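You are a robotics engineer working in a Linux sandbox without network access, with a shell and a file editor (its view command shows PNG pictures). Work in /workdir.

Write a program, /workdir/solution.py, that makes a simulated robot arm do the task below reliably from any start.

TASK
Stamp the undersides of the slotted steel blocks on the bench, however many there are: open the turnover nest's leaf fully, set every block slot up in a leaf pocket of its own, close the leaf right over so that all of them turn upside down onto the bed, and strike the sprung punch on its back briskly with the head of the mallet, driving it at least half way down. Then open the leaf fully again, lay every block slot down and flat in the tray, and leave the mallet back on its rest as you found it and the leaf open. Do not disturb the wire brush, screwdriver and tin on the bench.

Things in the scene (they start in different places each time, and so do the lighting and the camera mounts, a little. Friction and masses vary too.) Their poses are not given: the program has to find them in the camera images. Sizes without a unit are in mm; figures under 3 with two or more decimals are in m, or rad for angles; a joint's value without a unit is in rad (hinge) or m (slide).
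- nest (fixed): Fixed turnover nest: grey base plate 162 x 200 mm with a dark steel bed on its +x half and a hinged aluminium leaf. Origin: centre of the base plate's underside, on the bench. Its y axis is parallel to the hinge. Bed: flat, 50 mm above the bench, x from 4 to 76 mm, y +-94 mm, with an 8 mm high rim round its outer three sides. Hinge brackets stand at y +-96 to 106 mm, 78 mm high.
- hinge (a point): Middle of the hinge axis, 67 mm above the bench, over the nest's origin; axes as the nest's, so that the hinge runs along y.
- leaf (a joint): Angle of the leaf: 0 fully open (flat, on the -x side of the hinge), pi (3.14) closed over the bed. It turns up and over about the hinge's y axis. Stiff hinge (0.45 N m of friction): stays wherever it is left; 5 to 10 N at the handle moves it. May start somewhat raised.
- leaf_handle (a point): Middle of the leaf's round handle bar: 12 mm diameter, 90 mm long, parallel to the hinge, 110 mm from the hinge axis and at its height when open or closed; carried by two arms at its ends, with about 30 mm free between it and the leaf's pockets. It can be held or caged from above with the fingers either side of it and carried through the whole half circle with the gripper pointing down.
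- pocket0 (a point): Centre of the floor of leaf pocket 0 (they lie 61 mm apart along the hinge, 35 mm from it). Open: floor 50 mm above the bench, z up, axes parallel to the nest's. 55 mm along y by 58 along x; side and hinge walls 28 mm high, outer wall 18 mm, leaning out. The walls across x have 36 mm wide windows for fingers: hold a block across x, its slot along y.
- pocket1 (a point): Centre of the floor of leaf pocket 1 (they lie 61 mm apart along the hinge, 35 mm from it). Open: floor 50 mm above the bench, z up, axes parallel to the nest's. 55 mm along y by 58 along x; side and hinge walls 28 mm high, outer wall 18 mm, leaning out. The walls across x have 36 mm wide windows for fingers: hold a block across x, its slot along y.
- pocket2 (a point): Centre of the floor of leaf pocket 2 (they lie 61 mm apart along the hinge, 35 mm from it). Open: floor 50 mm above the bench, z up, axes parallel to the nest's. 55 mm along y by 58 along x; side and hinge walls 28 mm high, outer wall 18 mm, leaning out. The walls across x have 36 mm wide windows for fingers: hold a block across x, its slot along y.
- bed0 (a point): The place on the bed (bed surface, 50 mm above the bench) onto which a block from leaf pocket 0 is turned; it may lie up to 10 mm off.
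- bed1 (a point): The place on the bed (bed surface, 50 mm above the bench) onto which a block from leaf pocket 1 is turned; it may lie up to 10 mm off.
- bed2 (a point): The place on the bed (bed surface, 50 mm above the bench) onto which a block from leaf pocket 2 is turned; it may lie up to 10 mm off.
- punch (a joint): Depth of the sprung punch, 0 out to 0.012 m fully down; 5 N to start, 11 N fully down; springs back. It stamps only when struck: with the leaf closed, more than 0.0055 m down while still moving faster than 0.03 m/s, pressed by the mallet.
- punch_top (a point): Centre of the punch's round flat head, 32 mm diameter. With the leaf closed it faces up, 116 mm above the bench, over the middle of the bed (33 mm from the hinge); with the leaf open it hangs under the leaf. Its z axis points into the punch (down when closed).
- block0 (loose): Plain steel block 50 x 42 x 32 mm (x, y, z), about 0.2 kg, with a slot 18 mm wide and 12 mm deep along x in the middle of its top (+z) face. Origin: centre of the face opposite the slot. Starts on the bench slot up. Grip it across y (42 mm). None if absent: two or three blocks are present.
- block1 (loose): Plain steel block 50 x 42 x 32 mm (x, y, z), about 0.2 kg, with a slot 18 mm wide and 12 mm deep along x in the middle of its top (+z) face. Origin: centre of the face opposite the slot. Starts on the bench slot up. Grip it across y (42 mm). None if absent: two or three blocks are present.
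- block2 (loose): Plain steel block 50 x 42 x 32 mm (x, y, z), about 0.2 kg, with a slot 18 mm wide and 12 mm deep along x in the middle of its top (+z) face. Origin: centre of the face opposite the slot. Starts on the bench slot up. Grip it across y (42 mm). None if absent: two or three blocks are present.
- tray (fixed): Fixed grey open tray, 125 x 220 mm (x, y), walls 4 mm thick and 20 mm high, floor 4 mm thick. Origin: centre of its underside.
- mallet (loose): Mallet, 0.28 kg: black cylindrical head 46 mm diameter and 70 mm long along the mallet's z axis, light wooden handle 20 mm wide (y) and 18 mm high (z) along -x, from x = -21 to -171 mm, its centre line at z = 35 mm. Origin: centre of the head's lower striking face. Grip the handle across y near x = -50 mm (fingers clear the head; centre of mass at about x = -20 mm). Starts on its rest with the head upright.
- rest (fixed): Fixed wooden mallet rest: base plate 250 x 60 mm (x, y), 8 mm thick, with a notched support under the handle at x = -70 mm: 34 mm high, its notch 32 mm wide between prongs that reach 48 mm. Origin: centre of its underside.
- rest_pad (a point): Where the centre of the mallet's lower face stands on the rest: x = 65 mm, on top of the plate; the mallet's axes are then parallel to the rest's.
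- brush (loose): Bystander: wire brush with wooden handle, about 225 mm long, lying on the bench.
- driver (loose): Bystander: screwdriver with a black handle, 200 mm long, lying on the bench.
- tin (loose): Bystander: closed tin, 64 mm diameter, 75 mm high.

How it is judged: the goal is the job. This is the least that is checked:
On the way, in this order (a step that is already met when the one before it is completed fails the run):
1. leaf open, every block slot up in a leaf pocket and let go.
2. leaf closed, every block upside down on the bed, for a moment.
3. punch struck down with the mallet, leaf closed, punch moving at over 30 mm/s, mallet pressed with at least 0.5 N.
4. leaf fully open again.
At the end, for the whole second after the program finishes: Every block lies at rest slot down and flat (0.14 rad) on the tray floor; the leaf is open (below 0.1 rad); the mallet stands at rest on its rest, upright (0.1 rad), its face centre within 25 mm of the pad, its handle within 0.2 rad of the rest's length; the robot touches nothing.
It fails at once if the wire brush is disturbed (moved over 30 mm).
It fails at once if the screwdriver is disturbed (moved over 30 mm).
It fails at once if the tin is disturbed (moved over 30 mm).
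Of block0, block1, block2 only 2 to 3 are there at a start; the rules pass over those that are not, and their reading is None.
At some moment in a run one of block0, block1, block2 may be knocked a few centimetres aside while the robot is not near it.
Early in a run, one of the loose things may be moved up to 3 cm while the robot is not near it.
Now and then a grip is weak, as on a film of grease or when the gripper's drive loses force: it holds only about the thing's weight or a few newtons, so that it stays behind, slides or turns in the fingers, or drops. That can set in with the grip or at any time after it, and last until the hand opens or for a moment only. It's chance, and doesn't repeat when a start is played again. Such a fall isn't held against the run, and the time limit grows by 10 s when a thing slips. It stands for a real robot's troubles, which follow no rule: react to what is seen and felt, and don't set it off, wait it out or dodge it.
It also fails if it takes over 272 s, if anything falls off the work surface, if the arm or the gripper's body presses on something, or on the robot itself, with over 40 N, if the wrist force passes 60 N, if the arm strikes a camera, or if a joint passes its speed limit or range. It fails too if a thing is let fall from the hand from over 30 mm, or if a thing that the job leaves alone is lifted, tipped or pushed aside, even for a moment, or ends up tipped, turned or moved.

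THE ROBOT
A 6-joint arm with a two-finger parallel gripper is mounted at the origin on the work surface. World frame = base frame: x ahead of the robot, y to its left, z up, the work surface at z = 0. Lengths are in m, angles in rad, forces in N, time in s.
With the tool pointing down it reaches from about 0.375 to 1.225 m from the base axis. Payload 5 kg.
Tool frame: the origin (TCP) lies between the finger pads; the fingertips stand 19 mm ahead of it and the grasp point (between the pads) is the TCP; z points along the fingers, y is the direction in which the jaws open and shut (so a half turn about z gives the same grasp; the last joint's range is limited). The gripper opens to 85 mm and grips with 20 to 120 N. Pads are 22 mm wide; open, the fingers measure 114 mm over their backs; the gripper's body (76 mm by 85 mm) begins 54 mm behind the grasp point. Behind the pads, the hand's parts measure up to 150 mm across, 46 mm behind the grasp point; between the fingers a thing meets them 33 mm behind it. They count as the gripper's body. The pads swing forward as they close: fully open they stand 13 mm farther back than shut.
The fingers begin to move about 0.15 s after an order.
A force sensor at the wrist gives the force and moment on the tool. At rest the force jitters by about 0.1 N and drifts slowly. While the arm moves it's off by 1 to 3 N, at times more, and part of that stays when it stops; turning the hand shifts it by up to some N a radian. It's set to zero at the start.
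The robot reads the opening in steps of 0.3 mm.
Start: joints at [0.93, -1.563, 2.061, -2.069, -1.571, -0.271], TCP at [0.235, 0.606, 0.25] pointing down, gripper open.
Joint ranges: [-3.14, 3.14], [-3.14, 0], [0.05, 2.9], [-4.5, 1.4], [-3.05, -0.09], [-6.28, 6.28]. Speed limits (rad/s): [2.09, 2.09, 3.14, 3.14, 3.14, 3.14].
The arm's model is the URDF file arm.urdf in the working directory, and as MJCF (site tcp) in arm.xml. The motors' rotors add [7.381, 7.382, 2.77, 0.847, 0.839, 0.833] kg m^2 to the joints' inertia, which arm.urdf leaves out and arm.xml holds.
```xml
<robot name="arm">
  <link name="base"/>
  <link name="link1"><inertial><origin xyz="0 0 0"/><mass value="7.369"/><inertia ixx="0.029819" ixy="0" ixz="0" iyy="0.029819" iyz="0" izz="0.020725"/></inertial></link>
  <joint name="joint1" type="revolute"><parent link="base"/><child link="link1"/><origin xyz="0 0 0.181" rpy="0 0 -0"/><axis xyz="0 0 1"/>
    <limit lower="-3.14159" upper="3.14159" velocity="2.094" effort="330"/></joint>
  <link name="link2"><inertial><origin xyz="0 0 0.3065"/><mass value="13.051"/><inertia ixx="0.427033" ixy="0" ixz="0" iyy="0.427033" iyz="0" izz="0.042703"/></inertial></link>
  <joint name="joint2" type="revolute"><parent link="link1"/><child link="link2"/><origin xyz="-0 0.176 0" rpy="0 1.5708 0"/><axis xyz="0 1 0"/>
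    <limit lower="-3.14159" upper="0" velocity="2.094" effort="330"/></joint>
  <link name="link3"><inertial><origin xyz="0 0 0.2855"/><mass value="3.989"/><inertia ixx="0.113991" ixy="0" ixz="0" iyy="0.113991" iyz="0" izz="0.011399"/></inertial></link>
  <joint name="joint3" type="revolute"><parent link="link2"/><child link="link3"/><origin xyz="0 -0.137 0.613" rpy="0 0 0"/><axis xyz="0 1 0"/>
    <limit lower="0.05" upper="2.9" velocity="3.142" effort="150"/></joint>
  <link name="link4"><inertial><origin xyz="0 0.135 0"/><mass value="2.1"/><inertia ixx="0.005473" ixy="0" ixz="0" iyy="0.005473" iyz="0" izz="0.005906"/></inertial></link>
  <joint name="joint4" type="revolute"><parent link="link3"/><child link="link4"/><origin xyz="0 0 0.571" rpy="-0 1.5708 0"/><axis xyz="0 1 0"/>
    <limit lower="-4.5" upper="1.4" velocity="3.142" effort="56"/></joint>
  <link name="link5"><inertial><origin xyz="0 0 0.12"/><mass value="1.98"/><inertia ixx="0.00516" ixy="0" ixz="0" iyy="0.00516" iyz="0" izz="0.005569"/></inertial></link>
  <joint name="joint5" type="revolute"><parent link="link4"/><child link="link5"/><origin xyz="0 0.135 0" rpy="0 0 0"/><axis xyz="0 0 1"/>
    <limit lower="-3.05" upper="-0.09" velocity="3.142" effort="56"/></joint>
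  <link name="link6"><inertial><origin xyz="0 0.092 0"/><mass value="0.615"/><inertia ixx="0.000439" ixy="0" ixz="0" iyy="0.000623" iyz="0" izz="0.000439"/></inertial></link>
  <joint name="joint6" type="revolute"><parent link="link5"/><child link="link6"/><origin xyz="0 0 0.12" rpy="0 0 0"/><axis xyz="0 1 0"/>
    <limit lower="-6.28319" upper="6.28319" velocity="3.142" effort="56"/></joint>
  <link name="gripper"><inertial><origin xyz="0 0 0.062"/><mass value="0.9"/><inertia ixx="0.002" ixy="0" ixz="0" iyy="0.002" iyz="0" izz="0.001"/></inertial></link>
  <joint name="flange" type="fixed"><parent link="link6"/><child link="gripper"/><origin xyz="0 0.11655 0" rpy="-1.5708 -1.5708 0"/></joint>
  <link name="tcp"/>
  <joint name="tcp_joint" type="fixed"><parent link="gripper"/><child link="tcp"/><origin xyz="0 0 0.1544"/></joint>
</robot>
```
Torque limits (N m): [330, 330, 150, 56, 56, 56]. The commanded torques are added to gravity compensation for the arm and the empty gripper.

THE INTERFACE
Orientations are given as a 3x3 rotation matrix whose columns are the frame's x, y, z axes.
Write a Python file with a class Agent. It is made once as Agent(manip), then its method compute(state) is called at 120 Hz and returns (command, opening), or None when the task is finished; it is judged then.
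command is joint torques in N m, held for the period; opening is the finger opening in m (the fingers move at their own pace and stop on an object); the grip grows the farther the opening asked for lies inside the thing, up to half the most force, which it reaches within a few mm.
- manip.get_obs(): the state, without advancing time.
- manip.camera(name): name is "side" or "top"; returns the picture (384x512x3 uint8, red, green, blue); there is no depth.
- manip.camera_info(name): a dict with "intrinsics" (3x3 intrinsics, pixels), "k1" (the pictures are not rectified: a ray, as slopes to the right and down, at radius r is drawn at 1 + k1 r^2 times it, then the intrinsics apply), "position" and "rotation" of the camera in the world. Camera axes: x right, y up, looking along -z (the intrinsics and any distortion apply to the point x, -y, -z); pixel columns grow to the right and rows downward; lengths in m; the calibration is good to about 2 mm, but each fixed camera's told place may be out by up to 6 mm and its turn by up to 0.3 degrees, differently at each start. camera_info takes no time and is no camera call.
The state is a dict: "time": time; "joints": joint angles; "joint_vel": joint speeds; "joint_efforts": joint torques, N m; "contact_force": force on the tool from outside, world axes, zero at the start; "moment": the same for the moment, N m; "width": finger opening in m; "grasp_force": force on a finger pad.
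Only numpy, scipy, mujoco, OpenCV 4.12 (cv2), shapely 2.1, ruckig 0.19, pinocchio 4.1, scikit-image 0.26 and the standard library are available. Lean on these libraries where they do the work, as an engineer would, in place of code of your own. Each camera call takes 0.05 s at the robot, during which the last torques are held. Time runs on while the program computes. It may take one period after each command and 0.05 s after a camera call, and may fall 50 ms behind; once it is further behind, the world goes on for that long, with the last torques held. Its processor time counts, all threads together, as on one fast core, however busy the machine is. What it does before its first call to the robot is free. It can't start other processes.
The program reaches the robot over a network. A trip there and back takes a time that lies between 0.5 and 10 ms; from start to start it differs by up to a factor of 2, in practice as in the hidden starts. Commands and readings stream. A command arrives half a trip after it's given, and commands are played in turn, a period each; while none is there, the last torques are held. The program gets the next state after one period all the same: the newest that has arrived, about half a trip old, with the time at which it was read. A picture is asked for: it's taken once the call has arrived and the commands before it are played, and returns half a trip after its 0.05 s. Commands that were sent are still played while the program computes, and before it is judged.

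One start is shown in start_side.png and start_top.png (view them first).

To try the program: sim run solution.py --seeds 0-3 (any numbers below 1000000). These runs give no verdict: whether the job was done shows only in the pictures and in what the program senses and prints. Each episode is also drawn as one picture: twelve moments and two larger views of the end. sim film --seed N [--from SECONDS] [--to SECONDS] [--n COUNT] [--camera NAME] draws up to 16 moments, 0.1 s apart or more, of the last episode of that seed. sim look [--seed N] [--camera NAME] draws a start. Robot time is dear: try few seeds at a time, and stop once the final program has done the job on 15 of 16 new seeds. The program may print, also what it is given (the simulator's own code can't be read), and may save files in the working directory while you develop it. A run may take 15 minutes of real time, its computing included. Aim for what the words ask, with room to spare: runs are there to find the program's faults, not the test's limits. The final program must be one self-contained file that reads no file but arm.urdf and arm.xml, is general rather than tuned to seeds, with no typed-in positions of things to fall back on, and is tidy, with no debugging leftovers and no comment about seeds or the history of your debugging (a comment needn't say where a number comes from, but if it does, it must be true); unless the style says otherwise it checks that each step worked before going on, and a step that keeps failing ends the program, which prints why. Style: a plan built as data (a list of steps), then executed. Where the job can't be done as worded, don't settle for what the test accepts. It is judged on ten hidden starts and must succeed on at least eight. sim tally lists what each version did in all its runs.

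View /workdir/start_side.png

View /workdir/start_top.png

```bash
cd /workdir; ls -la; cat arm.xml; sim --help; sim run --help; sim look --help; sim film --help; nproc; python -V
```

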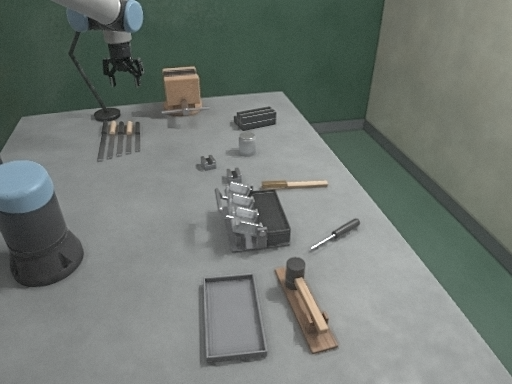

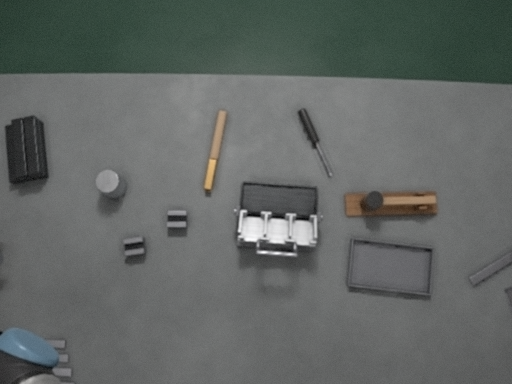

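```text
total 504
drwxr-xr-x  3 agent agent   4096 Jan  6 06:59 .
drwxr-xr-x 23 root  root    4096 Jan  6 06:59 ..
-rw-r--r--  1 agent agent   2861 Jan  1  1970 arm.urdf
-rw-r--r--  1 agent agent   1916 Jan  1  1970 arm.xml
drwxr-xr-x  2 agent agent   4096 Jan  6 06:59 pics
-rw-r--r--  1 agent agent 253520 Jan  1  1970 start_side.png
-rw-r--r--  1 agent agent 240263 Jan  1  1970 start_top.png
<mujoco model="arm">
  <compiler angle="radian" eulerseq="XYZ"/>
  <worldbody>
    <body name="link1" pos="0 0 0.181" euler="0 0 -0">
      <joint name="joint1" axis="0 0 1" range="-3.14159 3.14159" armature="7.38"/>
      <inertial pos="0 0 0" mass="7.369" fullinertia="0.029819 0.029819 0.020725 0 0 0"/>
      <body name="link2" pos="-0 0.176 0" euler="0 1.5708 0">
        <joint name="joint2" axis="0 1 0" range="-3.14159 0" armature="7.38"/>
        <inertial pos="0 0 0.3065" mass="13.051" fullinertia="0.427033 0.427033 0.042703 0 0 0"/>
        <body name="link3" pos="0 -0.137 0.613" euler="0 0 0">
          <joint name="joint3" axis="0 1 0" range="0.05 2.9" armature="2.77"/>
          <inertial pos="0 0 0.2855" mass="3.989" fullinertia="0.113991 0.113991 0.011399 0 0 0"/>
          <body name="link4" pos="0 0 0.571" euler="-0 1.5708 0">
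            <joint name="joint4" axis="0 1 0" range="-4.5 1.4" armature="0.847"/>
            <inertial pos="0 0.135 0" mass="2.1" fullinertia="0.005473 0.005473 0.005906 0 0 0"/>
            <body name="link5" pos="0 0.135 0" euler="0 0 0">
              <joint name="joint5" axis="0 0 1" range="-3.05 -0.09" armature="0.839"/>
              <inertial pos="0 0 0.12" mass="1.98" fullinertia="0.00516 0.00516 0.005569 0 0 0"/>
              <body name="link6" pos="0 0 0.12" euler="0 0 0">
                <joint name="joint6" axis="0 1 0" range="-6.28319 6.28319" armature="0.833"/>
                <inertial pos="0 0.092 0" mass="0.615" fullinertia="0.000439 0.000623 0.000439 0 0 0"/>
                <body name="gripper" pos="0 0.11655 0" euler="-1.5708 -1.5708 0">
                  <inertial pos="0 0 0.062" mass="0.9" diaginertia="0.002 0.002 0.001"/>
                  <site name="tcp" pos="0 0 0.1544"/>
                </body>
              </body>
            </body>
          </body>
        </body>
      </body>
    </body>
  </worldbody>
</mujoco>usage: sim [-h] {run,look,film,tally} ...

positional arguments:
  {run,look,film,tally}

options:
  -h, --help            show this help message and exit
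usage: sim run [-h] [--seeds SEEDS] [--film] program

positional arguments:
  program

options:
  -h, --help     show this help message and exit
  --seeds SEEDS
  --film
usage: sim look [-h] [--seed SEED] [--camera CAMERA]

options:
  -h, --help       show this help message and exit
  --seed SEED
  --camera CAMERA
usage: sim film [-h] [--seed SEED] [--from START] [--to STOP] [--n N]
                [--camera CAMERA]

options:
  -h, --help       show this help message and exit
  --seed SEED
  --from START
  --to STOP
  --n N
  --camera CAMERA
4
Python 3.13.15
```

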